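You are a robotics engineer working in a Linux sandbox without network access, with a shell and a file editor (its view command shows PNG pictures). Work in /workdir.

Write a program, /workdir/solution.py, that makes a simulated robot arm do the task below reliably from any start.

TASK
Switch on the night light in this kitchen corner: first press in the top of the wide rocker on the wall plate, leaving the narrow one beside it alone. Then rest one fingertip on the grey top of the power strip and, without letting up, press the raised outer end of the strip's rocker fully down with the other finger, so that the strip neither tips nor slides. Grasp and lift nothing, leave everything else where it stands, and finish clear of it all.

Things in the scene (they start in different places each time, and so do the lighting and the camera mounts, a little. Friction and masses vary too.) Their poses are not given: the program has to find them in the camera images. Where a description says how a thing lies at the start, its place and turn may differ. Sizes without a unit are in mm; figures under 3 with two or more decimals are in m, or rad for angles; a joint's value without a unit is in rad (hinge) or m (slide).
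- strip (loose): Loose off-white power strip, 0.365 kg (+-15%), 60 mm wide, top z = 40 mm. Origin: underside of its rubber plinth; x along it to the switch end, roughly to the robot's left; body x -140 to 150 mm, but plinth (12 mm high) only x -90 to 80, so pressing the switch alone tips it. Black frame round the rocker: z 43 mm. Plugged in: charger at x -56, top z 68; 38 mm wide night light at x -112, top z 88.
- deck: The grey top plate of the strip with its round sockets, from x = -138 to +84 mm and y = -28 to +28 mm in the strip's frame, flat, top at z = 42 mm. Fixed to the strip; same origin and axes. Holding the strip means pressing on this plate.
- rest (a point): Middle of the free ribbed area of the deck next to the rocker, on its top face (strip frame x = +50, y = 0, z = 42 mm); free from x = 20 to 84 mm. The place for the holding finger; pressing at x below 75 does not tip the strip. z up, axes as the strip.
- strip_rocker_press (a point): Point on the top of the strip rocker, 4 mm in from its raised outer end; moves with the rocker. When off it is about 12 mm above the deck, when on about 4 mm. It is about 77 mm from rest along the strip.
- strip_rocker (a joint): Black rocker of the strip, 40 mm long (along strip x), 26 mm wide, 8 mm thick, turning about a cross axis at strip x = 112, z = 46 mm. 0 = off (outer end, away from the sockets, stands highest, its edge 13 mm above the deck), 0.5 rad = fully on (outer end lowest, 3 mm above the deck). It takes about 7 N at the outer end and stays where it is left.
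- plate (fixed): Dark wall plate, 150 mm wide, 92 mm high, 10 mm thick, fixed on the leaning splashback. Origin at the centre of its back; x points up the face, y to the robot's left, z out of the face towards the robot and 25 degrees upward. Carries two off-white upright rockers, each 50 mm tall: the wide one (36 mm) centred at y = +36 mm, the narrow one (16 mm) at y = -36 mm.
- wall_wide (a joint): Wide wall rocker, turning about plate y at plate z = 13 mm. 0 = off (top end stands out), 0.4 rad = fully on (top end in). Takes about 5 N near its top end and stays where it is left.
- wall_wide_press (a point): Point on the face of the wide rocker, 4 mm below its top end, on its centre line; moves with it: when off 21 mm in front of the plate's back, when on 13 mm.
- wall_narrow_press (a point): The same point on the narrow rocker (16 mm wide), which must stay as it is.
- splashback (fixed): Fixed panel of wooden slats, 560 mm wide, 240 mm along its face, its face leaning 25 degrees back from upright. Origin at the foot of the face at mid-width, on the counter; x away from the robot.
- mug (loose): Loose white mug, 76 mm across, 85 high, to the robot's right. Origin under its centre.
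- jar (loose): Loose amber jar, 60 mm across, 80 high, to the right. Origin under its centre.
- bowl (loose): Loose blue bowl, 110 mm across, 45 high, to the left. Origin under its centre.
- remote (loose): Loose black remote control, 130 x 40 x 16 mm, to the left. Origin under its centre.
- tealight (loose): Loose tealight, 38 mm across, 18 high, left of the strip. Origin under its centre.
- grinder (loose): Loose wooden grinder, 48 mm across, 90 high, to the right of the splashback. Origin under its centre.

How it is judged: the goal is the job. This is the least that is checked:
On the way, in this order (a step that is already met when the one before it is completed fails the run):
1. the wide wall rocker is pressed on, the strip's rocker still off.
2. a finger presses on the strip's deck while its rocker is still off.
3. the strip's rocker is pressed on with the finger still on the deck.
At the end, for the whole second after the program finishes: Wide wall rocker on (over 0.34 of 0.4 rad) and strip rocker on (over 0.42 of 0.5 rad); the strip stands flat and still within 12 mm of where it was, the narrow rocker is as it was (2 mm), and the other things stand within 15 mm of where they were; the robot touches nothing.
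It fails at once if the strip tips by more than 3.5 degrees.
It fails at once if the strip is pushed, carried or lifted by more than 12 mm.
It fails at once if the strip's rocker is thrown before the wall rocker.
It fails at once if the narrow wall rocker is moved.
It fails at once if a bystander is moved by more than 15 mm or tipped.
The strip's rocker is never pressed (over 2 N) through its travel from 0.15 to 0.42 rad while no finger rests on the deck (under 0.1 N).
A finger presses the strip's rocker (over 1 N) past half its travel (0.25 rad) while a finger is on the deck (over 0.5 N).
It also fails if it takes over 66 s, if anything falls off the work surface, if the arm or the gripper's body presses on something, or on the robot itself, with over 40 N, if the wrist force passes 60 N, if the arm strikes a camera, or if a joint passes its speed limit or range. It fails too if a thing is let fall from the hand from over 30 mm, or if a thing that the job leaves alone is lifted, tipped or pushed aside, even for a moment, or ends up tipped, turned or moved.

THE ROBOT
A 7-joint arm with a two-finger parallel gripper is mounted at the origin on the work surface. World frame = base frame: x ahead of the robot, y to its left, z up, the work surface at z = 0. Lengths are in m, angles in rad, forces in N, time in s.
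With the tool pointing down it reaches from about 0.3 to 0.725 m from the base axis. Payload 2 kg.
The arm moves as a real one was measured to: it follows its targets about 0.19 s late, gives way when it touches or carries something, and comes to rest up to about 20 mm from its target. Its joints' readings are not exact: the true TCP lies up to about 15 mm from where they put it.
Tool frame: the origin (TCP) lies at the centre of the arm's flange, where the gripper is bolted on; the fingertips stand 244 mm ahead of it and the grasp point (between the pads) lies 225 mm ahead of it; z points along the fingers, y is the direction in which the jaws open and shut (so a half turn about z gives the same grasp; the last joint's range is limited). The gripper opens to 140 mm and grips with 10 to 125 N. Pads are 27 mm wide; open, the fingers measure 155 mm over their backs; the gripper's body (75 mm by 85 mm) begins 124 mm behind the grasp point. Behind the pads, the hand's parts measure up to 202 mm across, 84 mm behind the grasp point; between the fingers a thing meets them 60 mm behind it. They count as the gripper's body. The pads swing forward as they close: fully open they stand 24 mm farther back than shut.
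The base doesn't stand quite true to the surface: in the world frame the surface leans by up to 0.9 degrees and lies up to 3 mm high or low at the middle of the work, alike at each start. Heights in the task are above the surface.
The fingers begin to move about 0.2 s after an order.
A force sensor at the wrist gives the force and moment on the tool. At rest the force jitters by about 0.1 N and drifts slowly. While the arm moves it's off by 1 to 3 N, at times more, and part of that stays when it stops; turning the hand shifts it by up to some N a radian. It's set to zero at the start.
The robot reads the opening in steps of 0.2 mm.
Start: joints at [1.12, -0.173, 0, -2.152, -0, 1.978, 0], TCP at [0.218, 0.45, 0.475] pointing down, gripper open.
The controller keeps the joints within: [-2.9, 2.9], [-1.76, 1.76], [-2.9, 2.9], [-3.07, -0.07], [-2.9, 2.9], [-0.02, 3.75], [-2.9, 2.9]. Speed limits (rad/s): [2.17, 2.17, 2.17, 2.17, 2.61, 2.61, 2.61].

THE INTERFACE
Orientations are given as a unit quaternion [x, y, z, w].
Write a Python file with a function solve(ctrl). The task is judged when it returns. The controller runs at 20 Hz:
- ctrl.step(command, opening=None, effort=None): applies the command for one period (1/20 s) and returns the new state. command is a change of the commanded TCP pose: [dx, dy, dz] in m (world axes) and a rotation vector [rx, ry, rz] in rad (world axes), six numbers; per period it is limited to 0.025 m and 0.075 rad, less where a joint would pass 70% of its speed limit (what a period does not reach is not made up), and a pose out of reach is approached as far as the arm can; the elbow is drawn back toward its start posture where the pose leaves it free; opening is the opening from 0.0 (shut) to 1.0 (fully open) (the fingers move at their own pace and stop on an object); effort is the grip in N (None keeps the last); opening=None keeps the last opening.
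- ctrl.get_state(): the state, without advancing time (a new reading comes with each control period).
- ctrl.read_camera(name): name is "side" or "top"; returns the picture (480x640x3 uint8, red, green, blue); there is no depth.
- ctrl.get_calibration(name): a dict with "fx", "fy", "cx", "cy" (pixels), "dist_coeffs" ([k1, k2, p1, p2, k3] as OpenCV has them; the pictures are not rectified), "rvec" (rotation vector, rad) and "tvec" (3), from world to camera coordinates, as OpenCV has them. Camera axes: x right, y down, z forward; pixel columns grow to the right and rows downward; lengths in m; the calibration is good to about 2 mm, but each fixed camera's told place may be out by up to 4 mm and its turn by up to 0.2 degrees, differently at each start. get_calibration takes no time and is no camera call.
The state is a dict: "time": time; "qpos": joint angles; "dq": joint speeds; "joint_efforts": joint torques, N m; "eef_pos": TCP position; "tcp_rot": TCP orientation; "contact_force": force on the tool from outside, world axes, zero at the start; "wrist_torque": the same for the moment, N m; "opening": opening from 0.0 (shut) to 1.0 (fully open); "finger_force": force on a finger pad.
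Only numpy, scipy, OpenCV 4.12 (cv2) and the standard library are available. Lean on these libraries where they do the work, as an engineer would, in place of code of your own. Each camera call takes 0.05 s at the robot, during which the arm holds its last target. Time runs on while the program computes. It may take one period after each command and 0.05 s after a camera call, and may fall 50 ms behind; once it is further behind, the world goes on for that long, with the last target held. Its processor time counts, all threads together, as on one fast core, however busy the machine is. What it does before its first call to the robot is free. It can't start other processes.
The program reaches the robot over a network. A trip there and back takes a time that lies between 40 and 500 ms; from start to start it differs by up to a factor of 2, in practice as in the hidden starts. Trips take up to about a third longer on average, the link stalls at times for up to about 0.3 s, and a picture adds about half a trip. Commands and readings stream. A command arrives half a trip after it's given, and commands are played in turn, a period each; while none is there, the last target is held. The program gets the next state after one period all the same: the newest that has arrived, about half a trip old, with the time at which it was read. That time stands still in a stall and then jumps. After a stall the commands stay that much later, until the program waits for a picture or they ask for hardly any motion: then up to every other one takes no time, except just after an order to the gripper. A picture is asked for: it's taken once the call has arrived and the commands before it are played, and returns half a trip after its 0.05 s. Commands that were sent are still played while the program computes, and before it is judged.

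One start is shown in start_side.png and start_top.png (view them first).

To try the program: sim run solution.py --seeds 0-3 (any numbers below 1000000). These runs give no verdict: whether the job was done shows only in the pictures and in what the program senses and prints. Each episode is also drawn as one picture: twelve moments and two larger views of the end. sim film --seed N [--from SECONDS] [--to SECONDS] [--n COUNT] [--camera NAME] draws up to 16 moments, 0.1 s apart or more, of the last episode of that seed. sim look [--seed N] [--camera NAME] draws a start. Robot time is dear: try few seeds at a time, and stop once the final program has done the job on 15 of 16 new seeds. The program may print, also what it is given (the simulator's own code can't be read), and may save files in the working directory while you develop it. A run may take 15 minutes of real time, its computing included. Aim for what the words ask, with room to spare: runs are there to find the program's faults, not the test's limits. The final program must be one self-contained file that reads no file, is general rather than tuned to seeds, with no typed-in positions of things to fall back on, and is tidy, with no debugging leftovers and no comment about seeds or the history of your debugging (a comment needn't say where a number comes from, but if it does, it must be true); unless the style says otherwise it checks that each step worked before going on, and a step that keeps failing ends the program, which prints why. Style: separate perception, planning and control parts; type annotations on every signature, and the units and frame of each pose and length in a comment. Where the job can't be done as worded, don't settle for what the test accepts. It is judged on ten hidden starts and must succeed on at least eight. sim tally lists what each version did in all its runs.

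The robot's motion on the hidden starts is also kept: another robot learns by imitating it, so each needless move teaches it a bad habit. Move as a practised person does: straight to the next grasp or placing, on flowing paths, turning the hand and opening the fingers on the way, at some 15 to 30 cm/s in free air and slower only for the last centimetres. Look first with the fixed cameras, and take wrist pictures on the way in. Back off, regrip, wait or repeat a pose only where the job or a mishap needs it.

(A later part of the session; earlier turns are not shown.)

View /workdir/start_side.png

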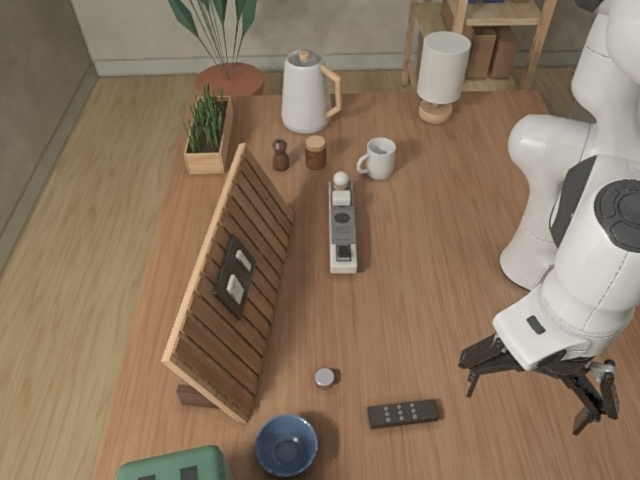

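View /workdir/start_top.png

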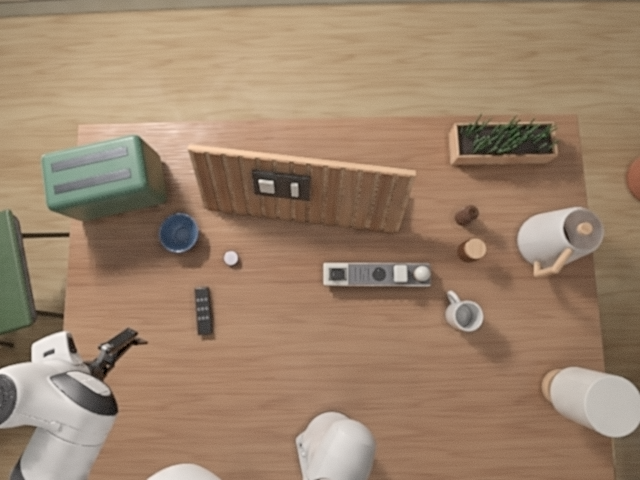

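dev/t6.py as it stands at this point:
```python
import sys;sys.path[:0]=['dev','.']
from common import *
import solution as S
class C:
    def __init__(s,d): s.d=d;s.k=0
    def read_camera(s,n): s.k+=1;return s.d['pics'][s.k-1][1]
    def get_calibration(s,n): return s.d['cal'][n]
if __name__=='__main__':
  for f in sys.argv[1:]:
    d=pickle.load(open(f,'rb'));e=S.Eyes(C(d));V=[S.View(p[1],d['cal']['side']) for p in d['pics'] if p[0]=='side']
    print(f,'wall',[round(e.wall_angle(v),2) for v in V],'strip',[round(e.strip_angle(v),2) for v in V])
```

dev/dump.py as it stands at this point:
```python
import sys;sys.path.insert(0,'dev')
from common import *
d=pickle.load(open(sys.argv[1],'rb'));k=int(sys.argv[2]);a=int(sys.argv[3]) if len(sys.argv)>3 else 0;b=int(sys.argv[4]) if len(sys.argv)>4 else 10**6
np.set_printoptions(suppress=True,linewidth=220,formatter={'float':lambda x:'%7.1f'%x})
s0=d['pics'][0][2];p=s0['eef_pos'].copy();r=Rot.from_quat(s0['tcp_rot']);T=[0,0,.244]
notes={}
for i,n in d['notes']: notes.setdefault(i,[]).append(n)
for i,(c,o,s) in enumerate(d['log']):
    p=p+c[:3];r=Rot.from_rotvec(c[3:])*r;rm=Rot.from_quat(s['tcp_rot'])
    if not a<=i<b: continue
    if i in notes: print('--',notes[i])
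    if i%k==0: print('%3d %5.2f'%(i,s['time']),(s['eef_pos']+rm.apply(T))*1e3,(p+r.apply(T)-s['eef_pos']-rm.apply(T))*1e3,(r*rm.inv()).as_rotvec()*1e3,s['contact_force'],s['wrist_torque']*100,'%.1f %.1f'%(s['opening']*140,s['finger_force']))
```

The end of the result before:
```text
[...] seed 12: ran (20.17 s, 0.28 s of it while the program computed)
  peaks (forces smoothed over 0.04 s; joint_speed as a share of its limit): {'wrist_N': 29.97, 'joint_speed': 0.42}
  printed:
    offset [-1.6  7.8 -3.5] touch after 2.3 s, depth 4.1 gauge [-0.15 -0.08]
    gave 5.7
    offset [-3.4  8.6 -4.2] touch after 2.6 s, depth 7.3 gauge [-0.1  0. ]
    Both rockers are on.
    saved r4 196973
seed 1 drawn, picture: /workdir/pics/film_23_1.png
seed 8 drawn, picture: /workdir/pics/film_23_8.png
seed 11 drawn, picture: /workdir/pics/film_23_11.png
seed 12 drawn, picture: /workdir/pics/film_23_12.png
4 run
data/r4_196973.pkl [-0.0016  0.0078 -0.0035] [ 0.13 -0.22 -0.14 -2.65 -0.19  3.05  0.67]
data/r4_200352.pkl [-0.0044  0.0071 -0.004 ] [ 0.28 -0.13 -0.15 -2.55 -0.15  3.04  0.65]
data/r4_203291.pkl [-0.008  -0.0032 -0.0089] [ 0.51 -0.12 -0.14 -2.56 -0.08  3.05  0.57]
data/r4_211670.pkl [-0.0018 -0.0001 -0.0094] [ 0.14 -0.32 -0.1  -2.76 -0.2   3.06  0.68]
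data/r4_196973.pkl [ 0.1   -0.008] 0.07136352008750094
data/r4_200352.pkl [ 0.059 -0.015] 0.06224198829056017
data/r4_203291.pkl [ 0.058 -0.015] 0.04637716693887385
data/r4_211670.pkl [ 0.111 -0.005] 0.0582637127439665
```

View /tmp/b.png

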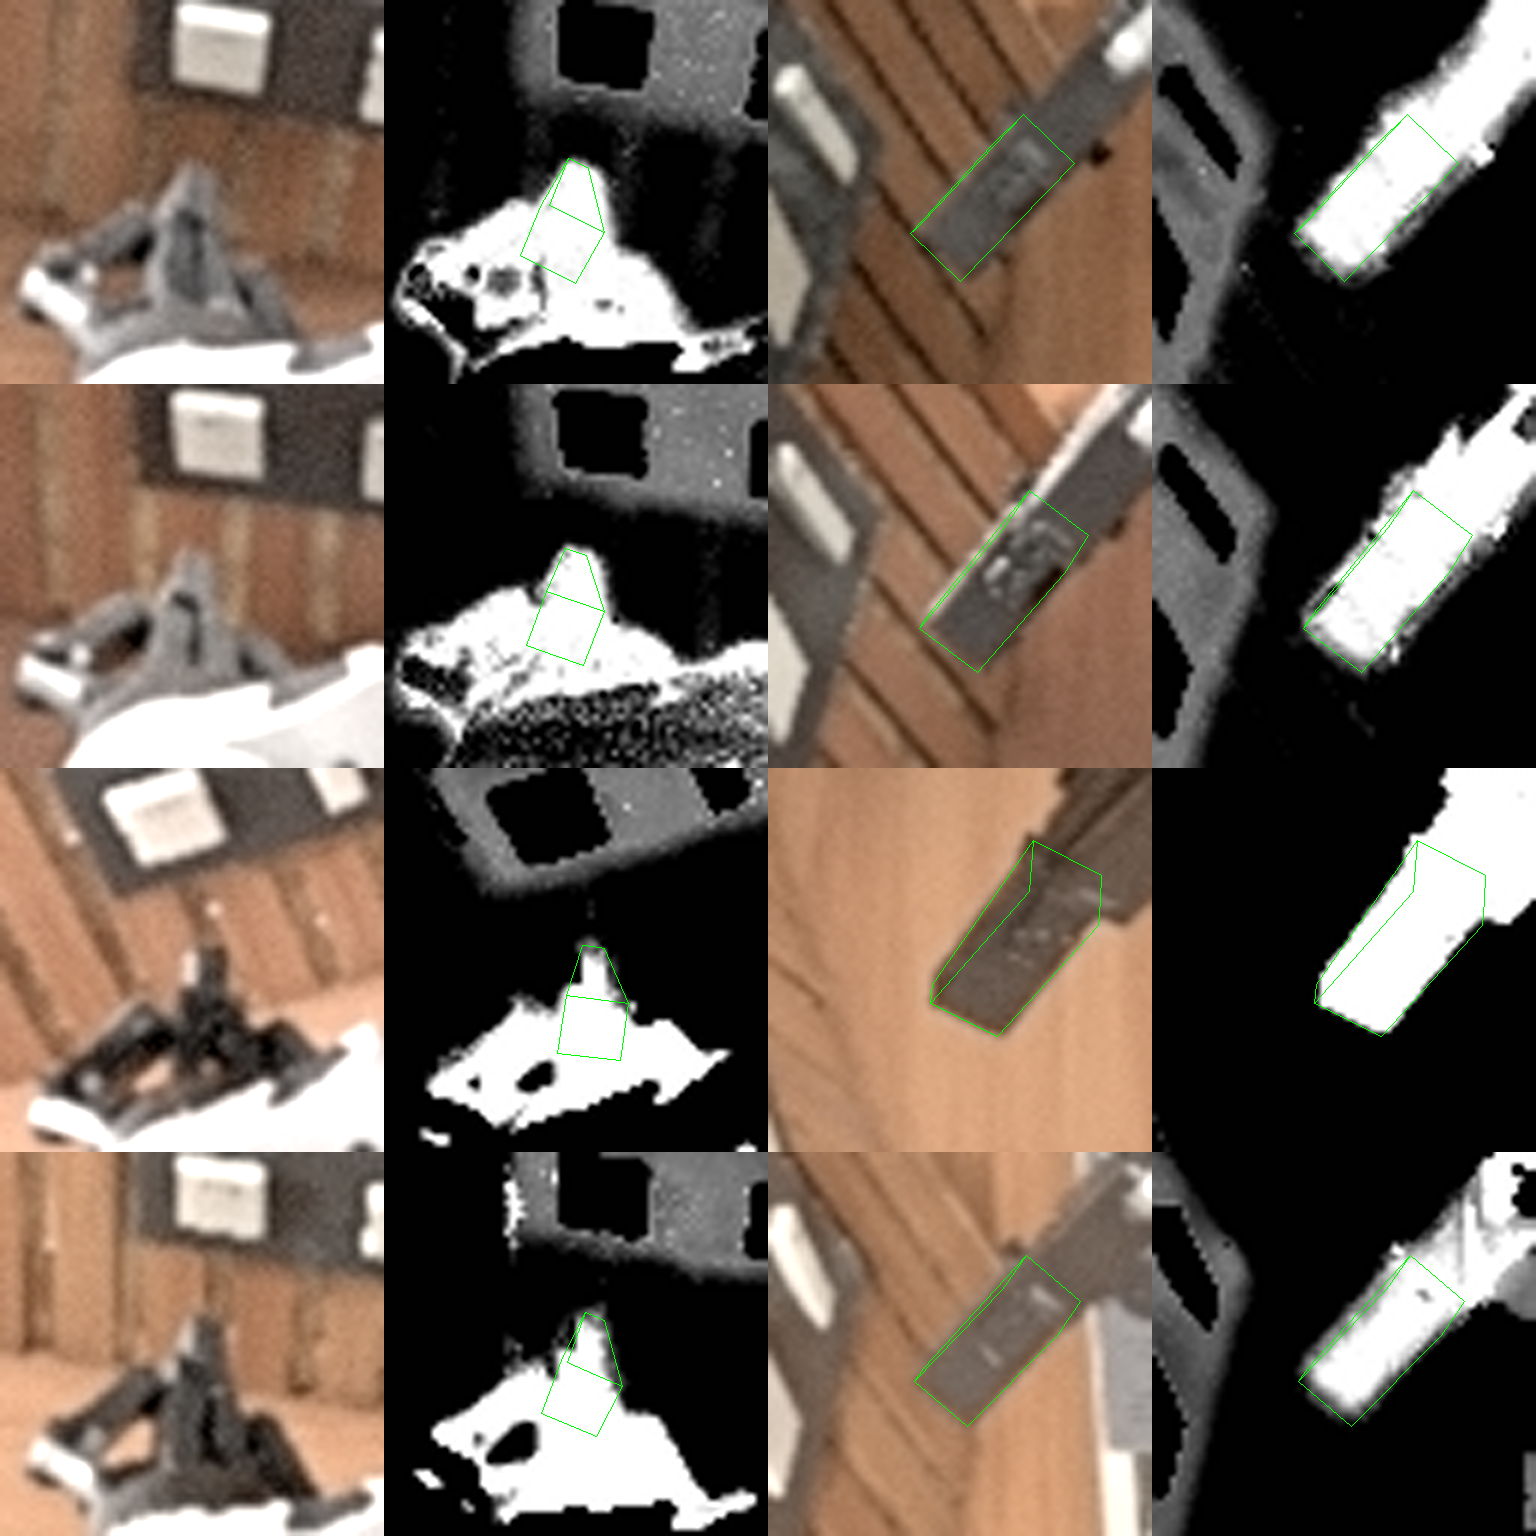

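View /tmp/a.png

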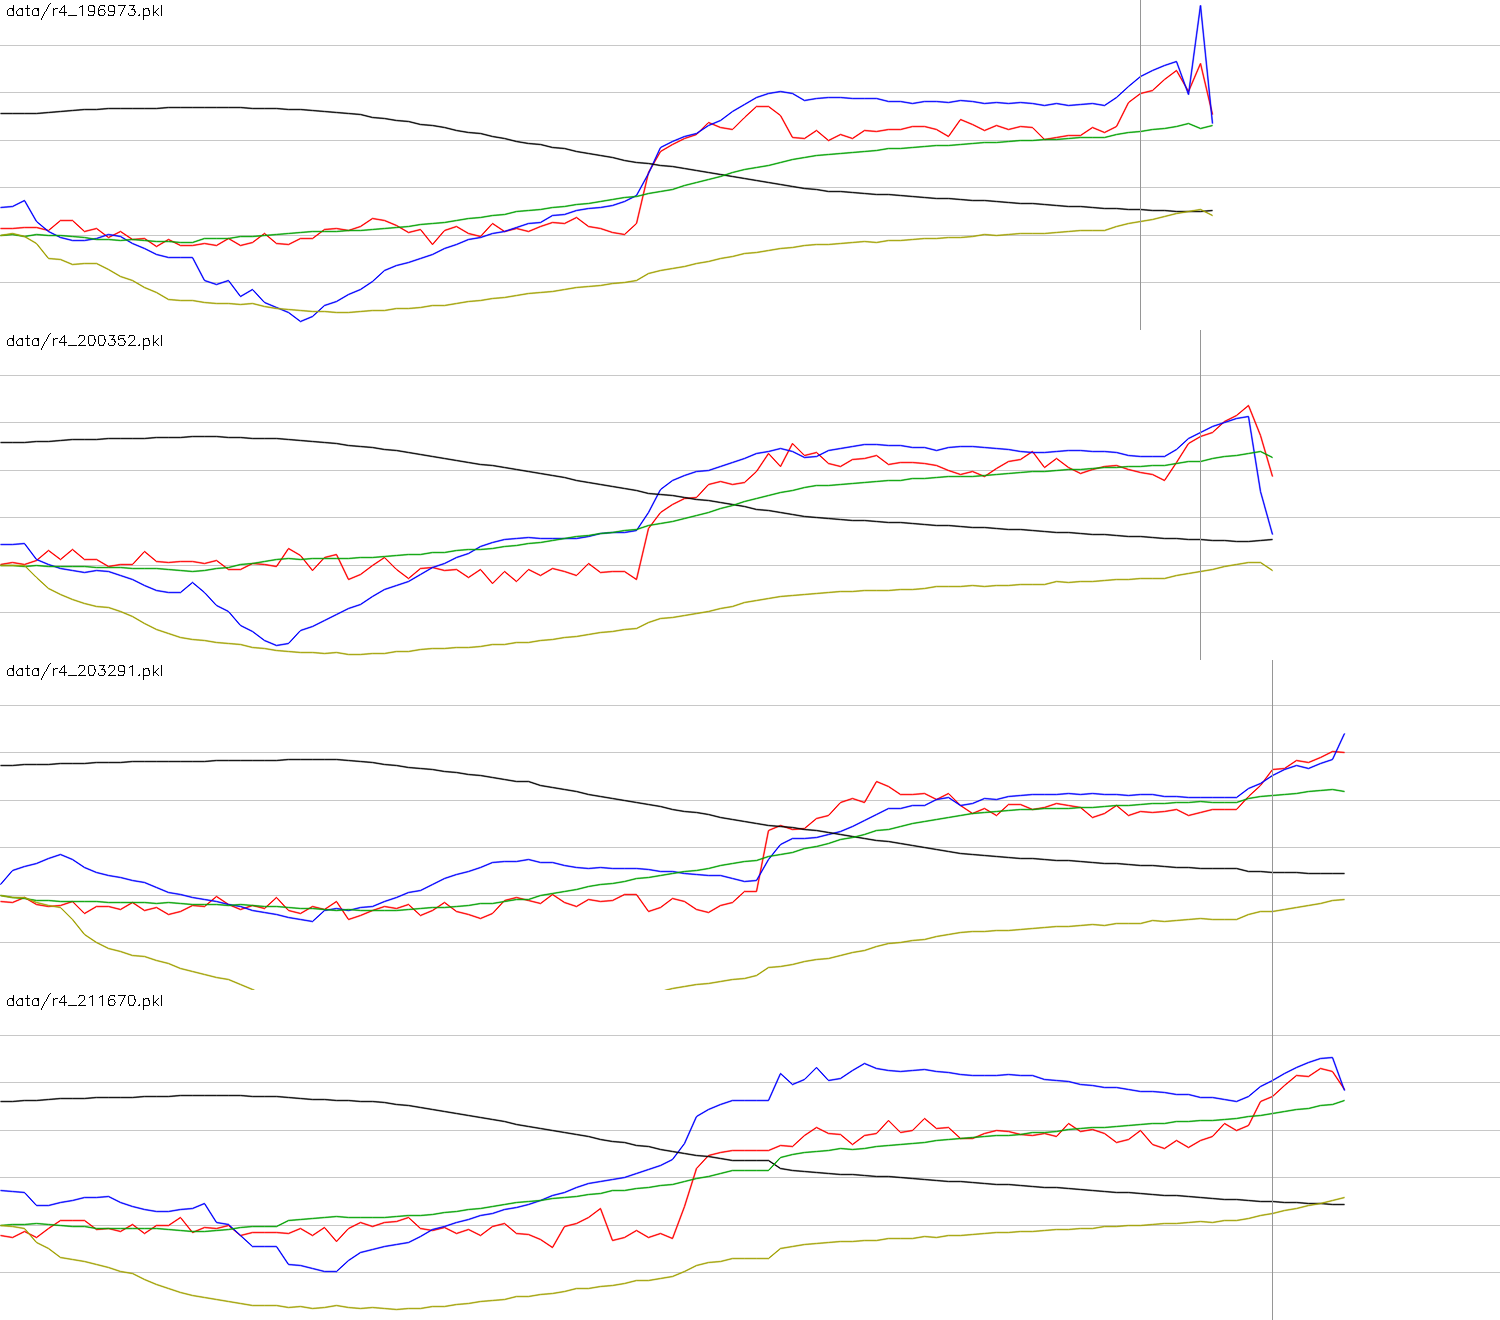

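```bash
cd /workdir; cat > dev/t10.py <<'E'
import sys;sys.path[:0]=['dev','.']
from t6 import *
np.set_printoptions(suppress=True,linewidth=250,formatter={'float':lambda x:'%4.1f'%x})
for f in sys.argv[1:]:
    d=pickle.load(open(f,'rb'));L=[s for _,_,s in d['log']];N={a[0]:i for i,a in d['notes']}
    ff=np.array([2*s['finger_force'] for s in L]);print(f,ff[N['wtouch']-1:N['leave']+14])
E
python3 dev/t10.py data/r4* data/r3_217722.pkl;OMP_NUM_THREADS=1 python3 dev/t6.py data/r4* data/r3*; python3 dev/dump.py data/r4_211670.pkl 3 | cut -c1-125,155-
```

View /workdir/pics/film_23_11.png

```text
data/r4_196973.pkl [ 7.8  7.0  7.0  7.1  7.1  7.1  7.2  7.3  7.5  7.7  7.9  8.1  8.2  8.4  8.5  8.5  8.6  8.6  8.7 18.3 17.3 17.2 17.1 17.3 17.3 16.8 10.0  7.2  6.4  6.0  5.3  2.9  0.0  0.0]
data/r4_200352.pkl [ 7.2  6.8  6.6  6.8  6.8  6.8  6.8  6.8  7.0  7.2  7.4  7.6  7.7  7.9  8.0  8.1  8.2  8.3  8.3 11.0 15.0 15.7 15.6 16.0 15.7 14.0  9.3  6.1  6.2  6.2  5.7  3.4  1.5  0.1  0.0]
data/r4_203291.pkl [ 4.3  6.1  6.3  6.2  6.2  6.2  6.3  6.3  6.5  6.8  6.9  7.0  7.1  7.1  7.2  7.2  7.1  7.1  7.0 14.9 14.5 14.4 14.5 14.6 14.2 11.3  5.8  5.7  5.7  4.5  0.8  0.0  0.0  0.0]
data/r4_211670.pkl [ 6.6  6.3  6.1  6.0  6.2  6.2  6.3  6.4  6.6  6.8  6.9  7.0  7.1  7.2  7.2  7.3  7.3  7.3  7.4 16.1 14.9 15.2 15.3 15.1 13.3  8.2  6.3  5.4  4.7  4.1  3.7  1.9  0.0  0.0]
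data/r3_217722.pkl [ 3.2  5.8  6.0  6.1  6.2  6.2  6.3  6.4  6.6  6.7  6.9  6.9  7.0  7.1  7.1  7.0  7.0  6.9  6.8 14.8 14.3 14.1 14.1 13.6 13.1 10.7  5.7  5.2  4.9  4.8  3.5  1.0  0.0  0.0]
data/r4_196973.pkl wall [0.0, 0.0, 0.4, 0.4] strip [0.0, 0.0, 0.0, 0.25]
data/r4_200352.pkl wall [0.0, 0.0, 0.4, 0.4] strip [0.0, 0.0, 0.0, 0.35]
data/r4_203291.pkl wall [0.0, 0.0, 0.4, 0.4] strip [0.0, 0.0, 0.0, 0.4]
data/r4_211670.pkl wall [0.0, 0.0, 0.36, 0.36] strip [0.0, 0.0, 0.0, 0.3]
data/r3_195575.pkl wall [0.0, 0.0, 0.4, 0.4] strip [0.0, 0.0, 0.0, 0.5]
data/r3_198280.pkl wall [0.0, 0.0, 0.4, 0.4] strip [0.0, 0.0, 0.0, 0.5]
data/r3_203291.pkl wall [0.0, 0.0, 0.0, 0.0] strip [0.0, 0.0, 0.0, 0.0]
data/r3_217722.pkl wall [0.0, 0.0, 0.4, 0.4] strip [0.0, 0.0, 0.0, 0.3]
  0  0.55 [  217.6   449.5   229.3] [    0.1    -0.1    -0.0] [    0.2    -0.1    -0.5] [    0.2    -0.0    -0.1] [    0.8   
  3  0.70 [  217.6   449.5   229.3] [    4.0    -5.0    -0.5] [    6.2    -5.5   -18.0] [   -0.1    -0.3    -0.0] [   -0.2   
  6  0.84 [  217.8   449.0   228.9] [   17.7   -21.8    -2.0] [   28.2   -25.0   -80.1] [   -0.4     0.3     0.2] [    8.2   
  9  1.00 [  224.3   443.8   225.2] [   31.5   -41.6    -1.1] [   54.1   -53.2  -145.4] [   -1.2     1.2     0.6] [   15.6   
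 12  1.15 [  243.3   427.2   221.0] [   33.4   -50.7     0.4] [   64.6   -68.1  -167.7] [   -0.5     0.6    -0.8] [    6.2   
 15  1.29 [  266.2   402.5   219.0] [   31.4   -51.5    -0.4] [   69.1   -73.5  -175.8] [   -0.6     0.6     0.6] [   -8.2   
 18  1.45 [  289.4   373.0   217.6] [   29.2   -47.3    -1.9] [   66.0   -72.5  -170.6] [    0.0    -1.2    -0.2] [  -17.4   
 21  1.60 [  309.4   346.2   215.3] [   30.3   -45.8    -2.5] [   64.3   -72.0  -171.0] [   -1.4    -0.1     0.5] [  -21.5   
 24  1.74 [  328.4   321.7   212.3] [   32.6   -46.4    -2.3] [   64.8   -73.4  -176.7] [   -0.7     0.2     0.6] [  -25.2   
 27  1.89 [  349.0   296.0   209.0] [   33.3   -45.6    -1.8] [   63.4   -73.2  -177.0] [   -0.8    -0.0     0.3] [  -28.1   
 30  2.04 [  369.9   270.5   205.8] [   33.8   -45.1    -1.5] [   61.8   -72.6  -177.1] [   -0.3    -0.0     0.2] [  -30.3   
 33  2.18 [  389.7   246.6   203.0] [   35.5   -46.0    -1.5] [   61.8   -73.0  -182.3] [   -0.8    -0.2    -0.5] [  -31.2   
 36  2.34 [  412.0   220.1   200.0] [   35.0   -44.3    -1.3] [   58.2   -69.8  -177.0] [   -0.8    -0.4    -0.3] [  -31.3   
 39  2.50 [  433.9   193.6   197.7] [   34.9   -42.4    -1.7] [   54.4   -65.4  -171.6] [   -1.0    -0.0     0.2] [  -30.1   
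 42  2.64 [  452.5   169.6   197.5] [   38.2   -43.1    -4.3] [   53.2   -61.5  -176.8] [   -1.3     0.3    -0.0] [  -29.5   
 45  2.80 [  473.8   143.2   197.0] [   39.1   -41.4    -6.5] [   49.7   -54.4  -171.1] [    0.0    -0.9     0.2] [  -26.0   
 48  2.94 [  493.6   119.9   195.3] [   41.5   -42.6    -7.5] [   51.5   -53.5  -175.5] [   -1.0     0.5     0.4] [  -22.2   
 51  3.10 [  515.1    93.1   191.3] [   40.5   -38.4    -5.8] [   46.0   -48.3  -161.3] [   -1.0     0.1     0.2] [  -15.4   
 54  3.25 [  533.4    67.2   186.4] [   33.5   -24.7    -2.2] [   31.3   -36.1  -115.6] [   -1.1    -0.2    -1.1] [  -15.7   
 57  3.39 [  548.2    48.2   183.0] [   20.6    -7.8     0.9] [   15.6   -21.5   -56.2] [   -1.0    -0.1    -1.0] [  -14.4   
 60  3.55 [  557.3    39.6   179.8] [   11.5     0.7     4.1] [    8.1   -16.1   -23.3] [   -1.5     0.1    -0.0] [   -8.8   
 63  3.69 [  559.7    39.5   178.9] [    9.1     0.8     5.1] [    7.2   -15.8   -18.0] [   -1.5     0.9    -0.5] [   -2.8   
-- [('wall',)]
 66  4.23 [  560.2    40.1   179.4] [   14.1    -0.6     2.3] [    9.6   -15.4   -19.2] [   -1.2     0.8    -0.4] [   -2.6   
 69  4.38 [  561.3    39.8   179.8] [   26.4    -2.2    -2.1] [   12.2   -17.7   -24.1] [   -1.5     0.3    -0.4] [   -1.0   
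 72  4.53 [  568.5    38.1   179.3] [   32.5    -1.9    -3.3] [   15.4   -17.8   -28.4] [   -1.9     1.3    -0.1] [   -1.2   
 75  4.68 [  580.5    35.8   176.9] [   28.5     0.1    -1.0] [   15.0   -15.7   -24.4] [   -1.3     0.6    -0.8] [   -1.9   
 78  4.82 [  590.8    34.7   174.4] [   23.7     1.0     1.2] [   13.8   -14.2   -19.0] [   -1.3     0.8    -0.8] [   -1.4   
 81  4.97 [  599.5    34.6   172.5] [   18.6     0.6     3.7] [   11.6   -14.3   -14.0] [   -1.1     0.3    -0.8] [   -0.1   
 84  5.13 [  605.9    34.7   172.3] [   14.8    -0.1     4.1] [    7.8   -14.1    -8.3] [   -1.8     0.9    -0.5] [   -0.3   
 87  5.28 [  609.7    34.5   172.9] [   13.1    -0.4     2.8] [    4.0   -12.7    -2.9] [   -1.2     0.8    -0.5] [   -0.4   
 90  5.43 [  612.1    34.2   173.1] [   12.8    -0.6     1.7] [    0.4   -12.4     1.9] [   -1.7     0.6    -0.3] [   -1.1   
 93  5.58 [  613.8    34.1   172.3] [   13.4    -1.0     1.6] [   -2.5   -13.4     6.0] [   -1.6     0.5    -0.3] [   -0.3   
 96  5.73 [  615.7    33.9   171.2] [   13.7    -1.4     1.9] [   -4.6   -14.9     8.7] [   -1.6     0.5    -0.5] [   -0.2   
 99  5.88 [  617.6    33.4   170.4] [   14.0    -1.5     1.9] [   -4.9   -15.4     9.2] [   -6.2     1.1     3.5] [   26.7   
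-- [('wtouch',)]
102  6.03 [  617.7    33.5   170.5] [   16.0    -1.9     0.8] [   -5.6   -15.4     8.7] [   -6.8     0.5     2.9] [    2.8   
105  6.18 [  617.8    33.4   170.5] [   18.1    -2.3    -0.2] [   -6.1   -15.5     8.2] [   -6.9     0.8     3.0] [   11.0   
108  6.33 [  618.5    33.3   170.4] [   19.5    -2.5    -1.2] [   -6.4   -15.6     7.8] [   -7.3     0.6     3.4] [    9.2   
111  6.47 [  620.0    33.0   170.3] [   20.0    -2.6    -2.0] [   -6.5   -15.6     7.8] [   -7.7     0.9     3.6] [    8.2   
114  6.62 [  621.9    32.7   169.9] [   19.6    -2.5    -2.3] [   -6.5   -15.8     7.9] [   -7.6     1.3     3.9] [    6.2   
117  6.78 [  624.1    32.3   169.2] [   18.4    -2.3    -2.1] [   -6.6   -16.3     8.0] [   -7.6     1.1     3.5] [    3.9   
-- [('leave',)]
120  6.93 [  624.4    32.3   169.1] [    9.3    -1.2    -1.2] [   -7.1   -16.3     8.2] [  -14.2     1.0     7.8] [    4.7   
123  7.08 [  624.3    32.3   169.1] [    0.1    -0.2    -0.2] [   -6.6   -16.4     8.0] [  -12.2     0.6     7.4] [  -12.1   
126  7.23 [  624.0    32.3   169.1] [   -2.4     0.2     1.1] [   -5.7   -13.6     7.6] [   -5.7     0.5     3.1] [  -12.3   
129  7.38 [  623.9    32.4   169.1] [  -12.6     0.9     5.3] [   -5.4   -10.5     7.6] [   -3.9     0.4     2.2] [  -17.3   
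132  7.53 [  621.9    33.1   168.1] [  -26.3    -0.8    10.5] [   -4.3     1.5    19.3] [   -0.8     0.6    -0.9] [   -1.3   
135  7.68 [  613.4    33.4   168.0] [  -35.4    -4.0    12.4] [   -1.7    46.8    62.9] [   -1.2     1.5    -0.5] [    4.6   
138  7.83 [  599.0    28.6   170.0] [  -38.9    -3.9     9.8] [    8.5    94.7   109.5] [   -1.0     1.5    -0.6] [    1.0   
141  7.97 [  580.6    21.9   171.6] [  -38.0    -3.7     5.8] [   17.7   113.5   133.4] [   -1.5     1.4     0.7] [   -5.6   
144  8.12 [  557.6    14.8   170.8] [  -31.5    -4.4     2.5] [   20.4   117.0   139.1] [   -1.3     0.4    -0.4] [  -14.2   
147  8.28 [  536.7     7.7   168.4] [  -26.2    -5.9    -1.2] [   20.2   118.2   140.0] [   -0.8    -0.6     0.4] [  -22.3   
150  8.43 [  517.3    -0.0   164.1] [  -21.1    -7.0    -5.3] [   18.9   116.2   135.4] [   -1.7     0.1    -0.2] [  -31.5   
153  8.58 [  499.4    -6.1   160.7] [  -15.2    -8.8   -13.1] [   13.1   121.6   133.2] [   -1.2     0.2     0.0] [  -37.0   
156  8.73 [  484.5   -11.6   154.4] [   -7.1    -7.5   -18.8] [    6.9   115.1   118.9] [   -1.3     0.0     0.5] [  -43.3   
159  8.88 [  474.9   -15.6   143.9] [    0.9    -4.0   -13.8] [    3.7    78.1    77.3] [   -0.7    -0.9     0.4] [  -48.0   
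162  9.03 [  472.8   -18.1   132.8] [    2.9    -1.5    -3.0] [    7.3    37.1    37.2] [   -0.7    -0.7     0.1] [  -45.1   
165  9.18 [  474.3   -20.3   125.7] [    1.5     0.7     4.1] [   13.4    17.2    21.2] [   -0.1    -0.3    -0.0] [  -47.1   
-- [('strip',)]
168  9.46 [  475.2   -21.1   125.0] [    0.4    -0.2     2.3] [   16.1    12.1    16.2] [   -0.8     0.3     0.4] [  -43.7   
171  9.61 [  475.4   -21.8   125.2] [   -0.1    -5.1    -8.7] [   18.5    15.2    19.1] [   -0.8     0.6     0.4] [  -41.3   
174  9.75 [  474.4   -23.9   122.4] [    0.9    -6.6   -21.9] [   20.6    18.0    23.7] [   -1.0     1.1     1.1] [  -40.8   
177  9.91 [  470.2   -27.7   111.6] [    6.7    -3.4   -24.9] [   13.2     7.1    21.4] [   -1.3    -0.3     0.6] [  -47.2   
180 10.05 [  468.1   -30.2    97.4] [   11.8    -1.9   -18.8] [    6.1    -4.3    16.0] [   -0.6    -0.5     0.1] [  -54.0   
183 10.20 [  468.5   -30.9    83.7] [   13.6    -2.4   -10.1] [    5.4   -11.1    12.0] [   -0.3    -0.4    -0.2] [  -51.0   
186 10.35 [  470.4   -31.2    75.2] [   13.3    -3.1    -4.3] [    6.8   -14.3     9.9] [   -0.2     0.3    -0.3] [  -49.8   
189 10.50 [  472.7   -32.3    71.4] [   12.0    -3.3    -2.6] [    7.5   -14.9     9.3] [   -0.2     0.4    -0.2] [  -49.5   
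192 10.65 [  474.4   -33.8    69.7] [   10.4    -2.7    -3.2] [    7.7   -14.4     9.3] [   -0.7     0.0     0.2] [  -49.1   
195 10.80 [  475.3   -35.2    68.1] [    9.7    -1.2    -2.5] [    7.7   -14.0     9.5] [   -0.5    -0.1     0.0] [  -49.5   
198 10.95 [  475.4   -35.9    66.2] [    9.7    -0.7    -1.6] [    7.9   -14.5     9.5] [   -0.5    -0.3     0.2] [  -50.5   
201 11.10 [  475.6   -35.9    65.1] [    9.6    -1.9    -2.3] [    8.2   -14.9     9.3] [   -0.6    -0.2     0.2] [  -48.4   
204 11.26 [  475.8   -36.2    64.0] [    9.2    -3.0    -3.1] [    8.3   -14.5     9.0] [   -0.1    -0.4     0.2] [  -47.7   
207 11.40 [  475.8   -37.5    62.5] [    9.0    -3.1    -3.5] [    8.3   -14.4     9.1] [   -0.4    -0.1     0.0] [  -48.6   
210 11.56 [  475.7   -39.3    60.4] [    9.1    -2.7    -3.4] [    8.4   -14.6     9.2] [   -0.5    -0.1     0.1] [  -49.0   
213 11.70 [  475.6   -40.7    58.5] [    9.0    -2.6    -3.5] [    8.5   -14.8     9.2] [   -0.3     0.1     0.0] [  -49.6   
216 11.86 [  475.5   -42.1    56.4] [    8.9    -2.7    -3.3] [    8.6   -15.0     9.1] [   -0.7     0.2     0.4] [  -49.3   
219 12.01 [  475.6   -43.1    54.8] [    8.7    -3.2    -3.7] [    7.7   -14.8     9.3] [   -1.7     0.8     4.4] [  -18.3   
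-- [('touch',)]
222 12.16 [  475.7   -43.2    54.9] [    7.5    -2.4   -14.5] [    6.4   -14.4    10.5] [   -2.3     1.0     4.6] [   -3.3   
225 12.31 [  475.8   -43.2    54.7] [    6.2    -2.4   -17.5] [    3.2   -13.7    12.1] [   -4.6     0.4    10.8] [    9.3   
228 12.45 [  475.9   -43.2    54.8] [    4.0    -2.3   -20.1] [    0.9   -13.1    14.0] [   -5.7     0.7    13.0] [   23.4   
231 12.60 [  475.9   -43.3    54.7] [    2.4    -1.9   -24.6] [   -0.2   -12.9    14.5] [   -5.7     0.4    15.2] [   23.5   
234 12.75 [  475.8   -43.3    54.7] [    0.6    -1.9   -26.3] [   -2.3   -12.3    14.8] [   -6.3     0.3    18.7] [   33.1   
237 12.90 [  475.8   -43.3    54.7] [   -1.8    -1.7   -28.5] [  -14.4   -12.0    15.4] [   -6.8     0.5    21.2] [   51.6   
240 13.06 [  475.8   -43.3    54.6] [   -4.0    -1.7   -30.9] [  -24.2    -9.9    15.6] [   -7.2    -0.1    23.1] [   29.3   
243 13.11 [  475.8   -43.2    54.5] [   -5.5    -2.0   -31.8] [  -30.4    -8.1    15.8] [   -7.3    -0.4    23.8] [   21.0   
246 13.36 [  475.7   -43.0    54.2] [   -7.1    -2.6   -32.5] [  -31.6     3.8    16.2] [   -7.4    -0.9    24.1] [   -2.7   
249 13.51 [  475.7   -43.0    54.1] [   -9.3    -2.8   -34.4] [  -40.0     7.9    16.1] [   -7.4    -0.9    24.2] [    4.0   
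252 13.65 [  475.5   -43.0    53.8] [  -11.4    -3.0   -35.7] [  -46.0    11.4    11.9] [   -6.9    -0.7    25.2] [   17.1   
255 13.81 [  475.1   -42.9    53.4] [  -13.2    -3.3   -36.6] [  -47.9    17.3     3.0] [   -7.0    -0.3    25.9] [   23.0   
258 13.96 [  474.9   -42.8    52.9] [  -14.8    -3.3   -37.7] [  -48.3    22.8    -1.6] [   -5.8     0.2    25.9] [   29.5   
261 14.10 [  474.8   -42.7    52.4] [  -16.4    -3.2   -38.4] [  -47.9    27.0    -3.0] [   -5.6     0.3    26.7] [   31.9   
264 14.26 [  474.8   -42.6    51.9] [  -18.1    -3.3   -39.0] [  -46.0    31.2    -3.7] [   -4.9     0.7    27.3] [   31.6   
267 14.40 [  474.9   -42.5    51.4] [  -19.5    -2.9   -39.7] [  -45.5    34.4    -4.2] [   -4.8     0.8    27.3] [   34.4   
270 14.56 [  474.9   -42.4    50.8] [  -20.8    -2.9   -40.2] [  -43.7    37.8    -4.8] [   -4.1     0.7    27.6] [   35.4   
273 14.71 [  474.9   -42.2    50.3] [  -22.0    -2.5   -40.6] [  -42.4    40.7    -5.3] [   -3.9     1.4    28.1] [   34.1   
276 14.86 [  474.9   -42.2    49.8] [  -23.1    -2.0   -41.0] [  -41.4    43.3    -5.8] [   -3.5     1.9    28.2] [   37.1   
279 15.01 [  475.0   -42.0    49.5] [  -23.8    -1.8   -41.6] [  -42.7    45.5    -5.7] [   -2.9     1.1    28.2] [   77.1   
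282 15.11 [  475.0   -41.9    49.2] [  -24.6    -1.6   -42.3] [  -46.8    46.6    -5.9] [   -2.6     1.3    28.2] [   80.6   
285 15.31 [  475.1   -41.6    48.6] [  -24.7    -1.9   -41.7] [  -32.5    48.8    -5.9] [   -2.2     1.8    28.4] [   93.5   
288 15.45 [  475.1   -41.5    48.3] [  -25.3    -1.3   -42.0] [  -30.6    50.1    -6.0] [   -2.4     1.5    28.5] [   92.4   
291 15.60 [  475.2   -41.5    48.1] [  -26.0    -1.0   -42.4] [  -30.2    51.1    -6.1] [   -2.3     1.8    28.3] [   86.4   
294 15.76 [  475.2   -41.4    47.9] [  -26.6    -0.4   -42.7] [  -29.0    51.6    -6.2] [   -2.1     1.2    28.7] [   81.8   
297 15.90 [  475.2   -41.3    47.7] [  -27.1    -0.1   -42.9] [  -28.1    52.7    -6.3] [   -2.0     1.2    28.9] [   78.8   
300 16.05 [  475.2   -41.3    47.5] [  -27.7     0.2   -43.1] [  -27.1    54.1    -6.4] [   -2.0     1.6    28.9] [   71.0   
303 16.21 [  475.2   -41.2    47.3] [  -28.2     0.7   -43.4] [  -26.0    55.4    -6.6] [   -1.6     1.4    29.0] [   66.1   
306 16.35 [  475.2   -41.2    47.1] [  -28.5     1.1   -43.6] [  -25.4    56.5    -6.7] [   -1.4     1.5    29.1] [   61.6   
309 16.51 [  475.3   -41.1    46.9] [  -28.9     1.5   -43.8] [  -24.2    57.7    -6.8] [   -1.7     1.1    29.1] [   52.5   
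312 16.65 [  475.3   -41.1    46.8] [  -29.5     1.7   -44.1] [  -23.5    58.6    -7.0] [   -1.6     1.2    28.9] [   43.6   
315 16.80 [  475.3   -41.1    46.6] [  -30.0     2.1   -44.2] [  -22.6    59.5    -7.2] [   -1.6     1.0    29.1] [   35.6   
318 16.95 [  475.3   -41.0    46.4] [  -30.3     2.5   -44.4] [  -21.7    60.5    -7.4] [   -1.7     1.2    29.1] [   29.1   
321 17.10 [  475.3   -41.0    46.2] [  -30.7     2.8   -44.6] [  -20.9    61.4    -7.6] [   -1.6     1.0    29.2] [   21.7   
324 17.26 [  475.3   -41.0    46.0] [  -31.1     2.8   -44.8] [  -19.9    62.5    -7.8] [   -1.6     0.8    29.3] [   18.4   
-- [('unroll',)]
327 17.40 [  475.3   -40.9    45.9] [  -31.5     2.9   -44.1] [   -2.0    63.7    -7.1] [   -1.5     0.3    29.4] [   37.9   
330 17.56 [  475.3   -40.8    45.9] [  -31.5     2.9   -41.5] [   53.1    65.7    -5.4] [   -1.1     0.3    29.4] [   49.4   
-- [('lift',)]
333 17.71 [  475.3   -40.6    45.9] [  -15.7     1.5   -19.4] [   54.7    66.2    -5.2] [   -0.5    -0.3    28.4] [   18.1   
336 17.86 [  475.7   -41.2    46.3] [   -0.4     0.7     2.3] [   39.7    69.6     1.0] [   -3.1    -0.1    28.7] [  -58.1   
339 18.00 [  476.1   -41.4    47.5] [   -0.7     0.9     4.1] [   25.9    69.6     7.6] [    1.8    -0.3     8.8] [  -35.7   
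342 18.16 [  475.2   -40.9    48.2] [    0.1     0.3    21.1] [   19.1    45.7     6.9] [   -0.8    -0.3     0.1] [  -19.7   
345 18.30 [  474.5   -39.6    48.6] [    0.8    -0.9    53.2] [   13.2    24.5     4.6] [   -0.3    -0.1    -0.3] [  -19.2   
348 18.46 [  475.1   -38.5    52.7] [    0.2    -2.0    84.4] [    8.9    13.2     2.5] [   -1.2     0.2    -1.7] [  -20.4   
351 18.54 [  476.4   -37.8    59.6] [   -1.0    -2.7   106.3] [    5.3     7.3     0.8] [   -0.5    -0.3    -1.1] [  -22.6   
354 18.76 [  481.3   -35.6   102.4] [   -6.0    -4.9    75.2] [   -7.2     5.1    -5.5] [   -0.5     0.4     0.2] [  -23.9   
357 18.90 [  483.0   -34.3   138.6] [   -7.6    -6.3    40.0] [  -14.3    12.8   -10.5] [   -0.1    -0.2     1.7] [  -22.7   
360 19.05 [  482.8   -33.6   166.5] [   -7.4    -6.9    12.1] [  -17.1    22.2   -15.3] [   -0.4     0.3     1.4] [  -22.3   
363 19.20 [  481.6   -33.6   175.4] [   -6.3    -7.0     3.2] [  -17.2    25.4   -17.1] [   -0.6     0.3     0.9] [  -24.1
```

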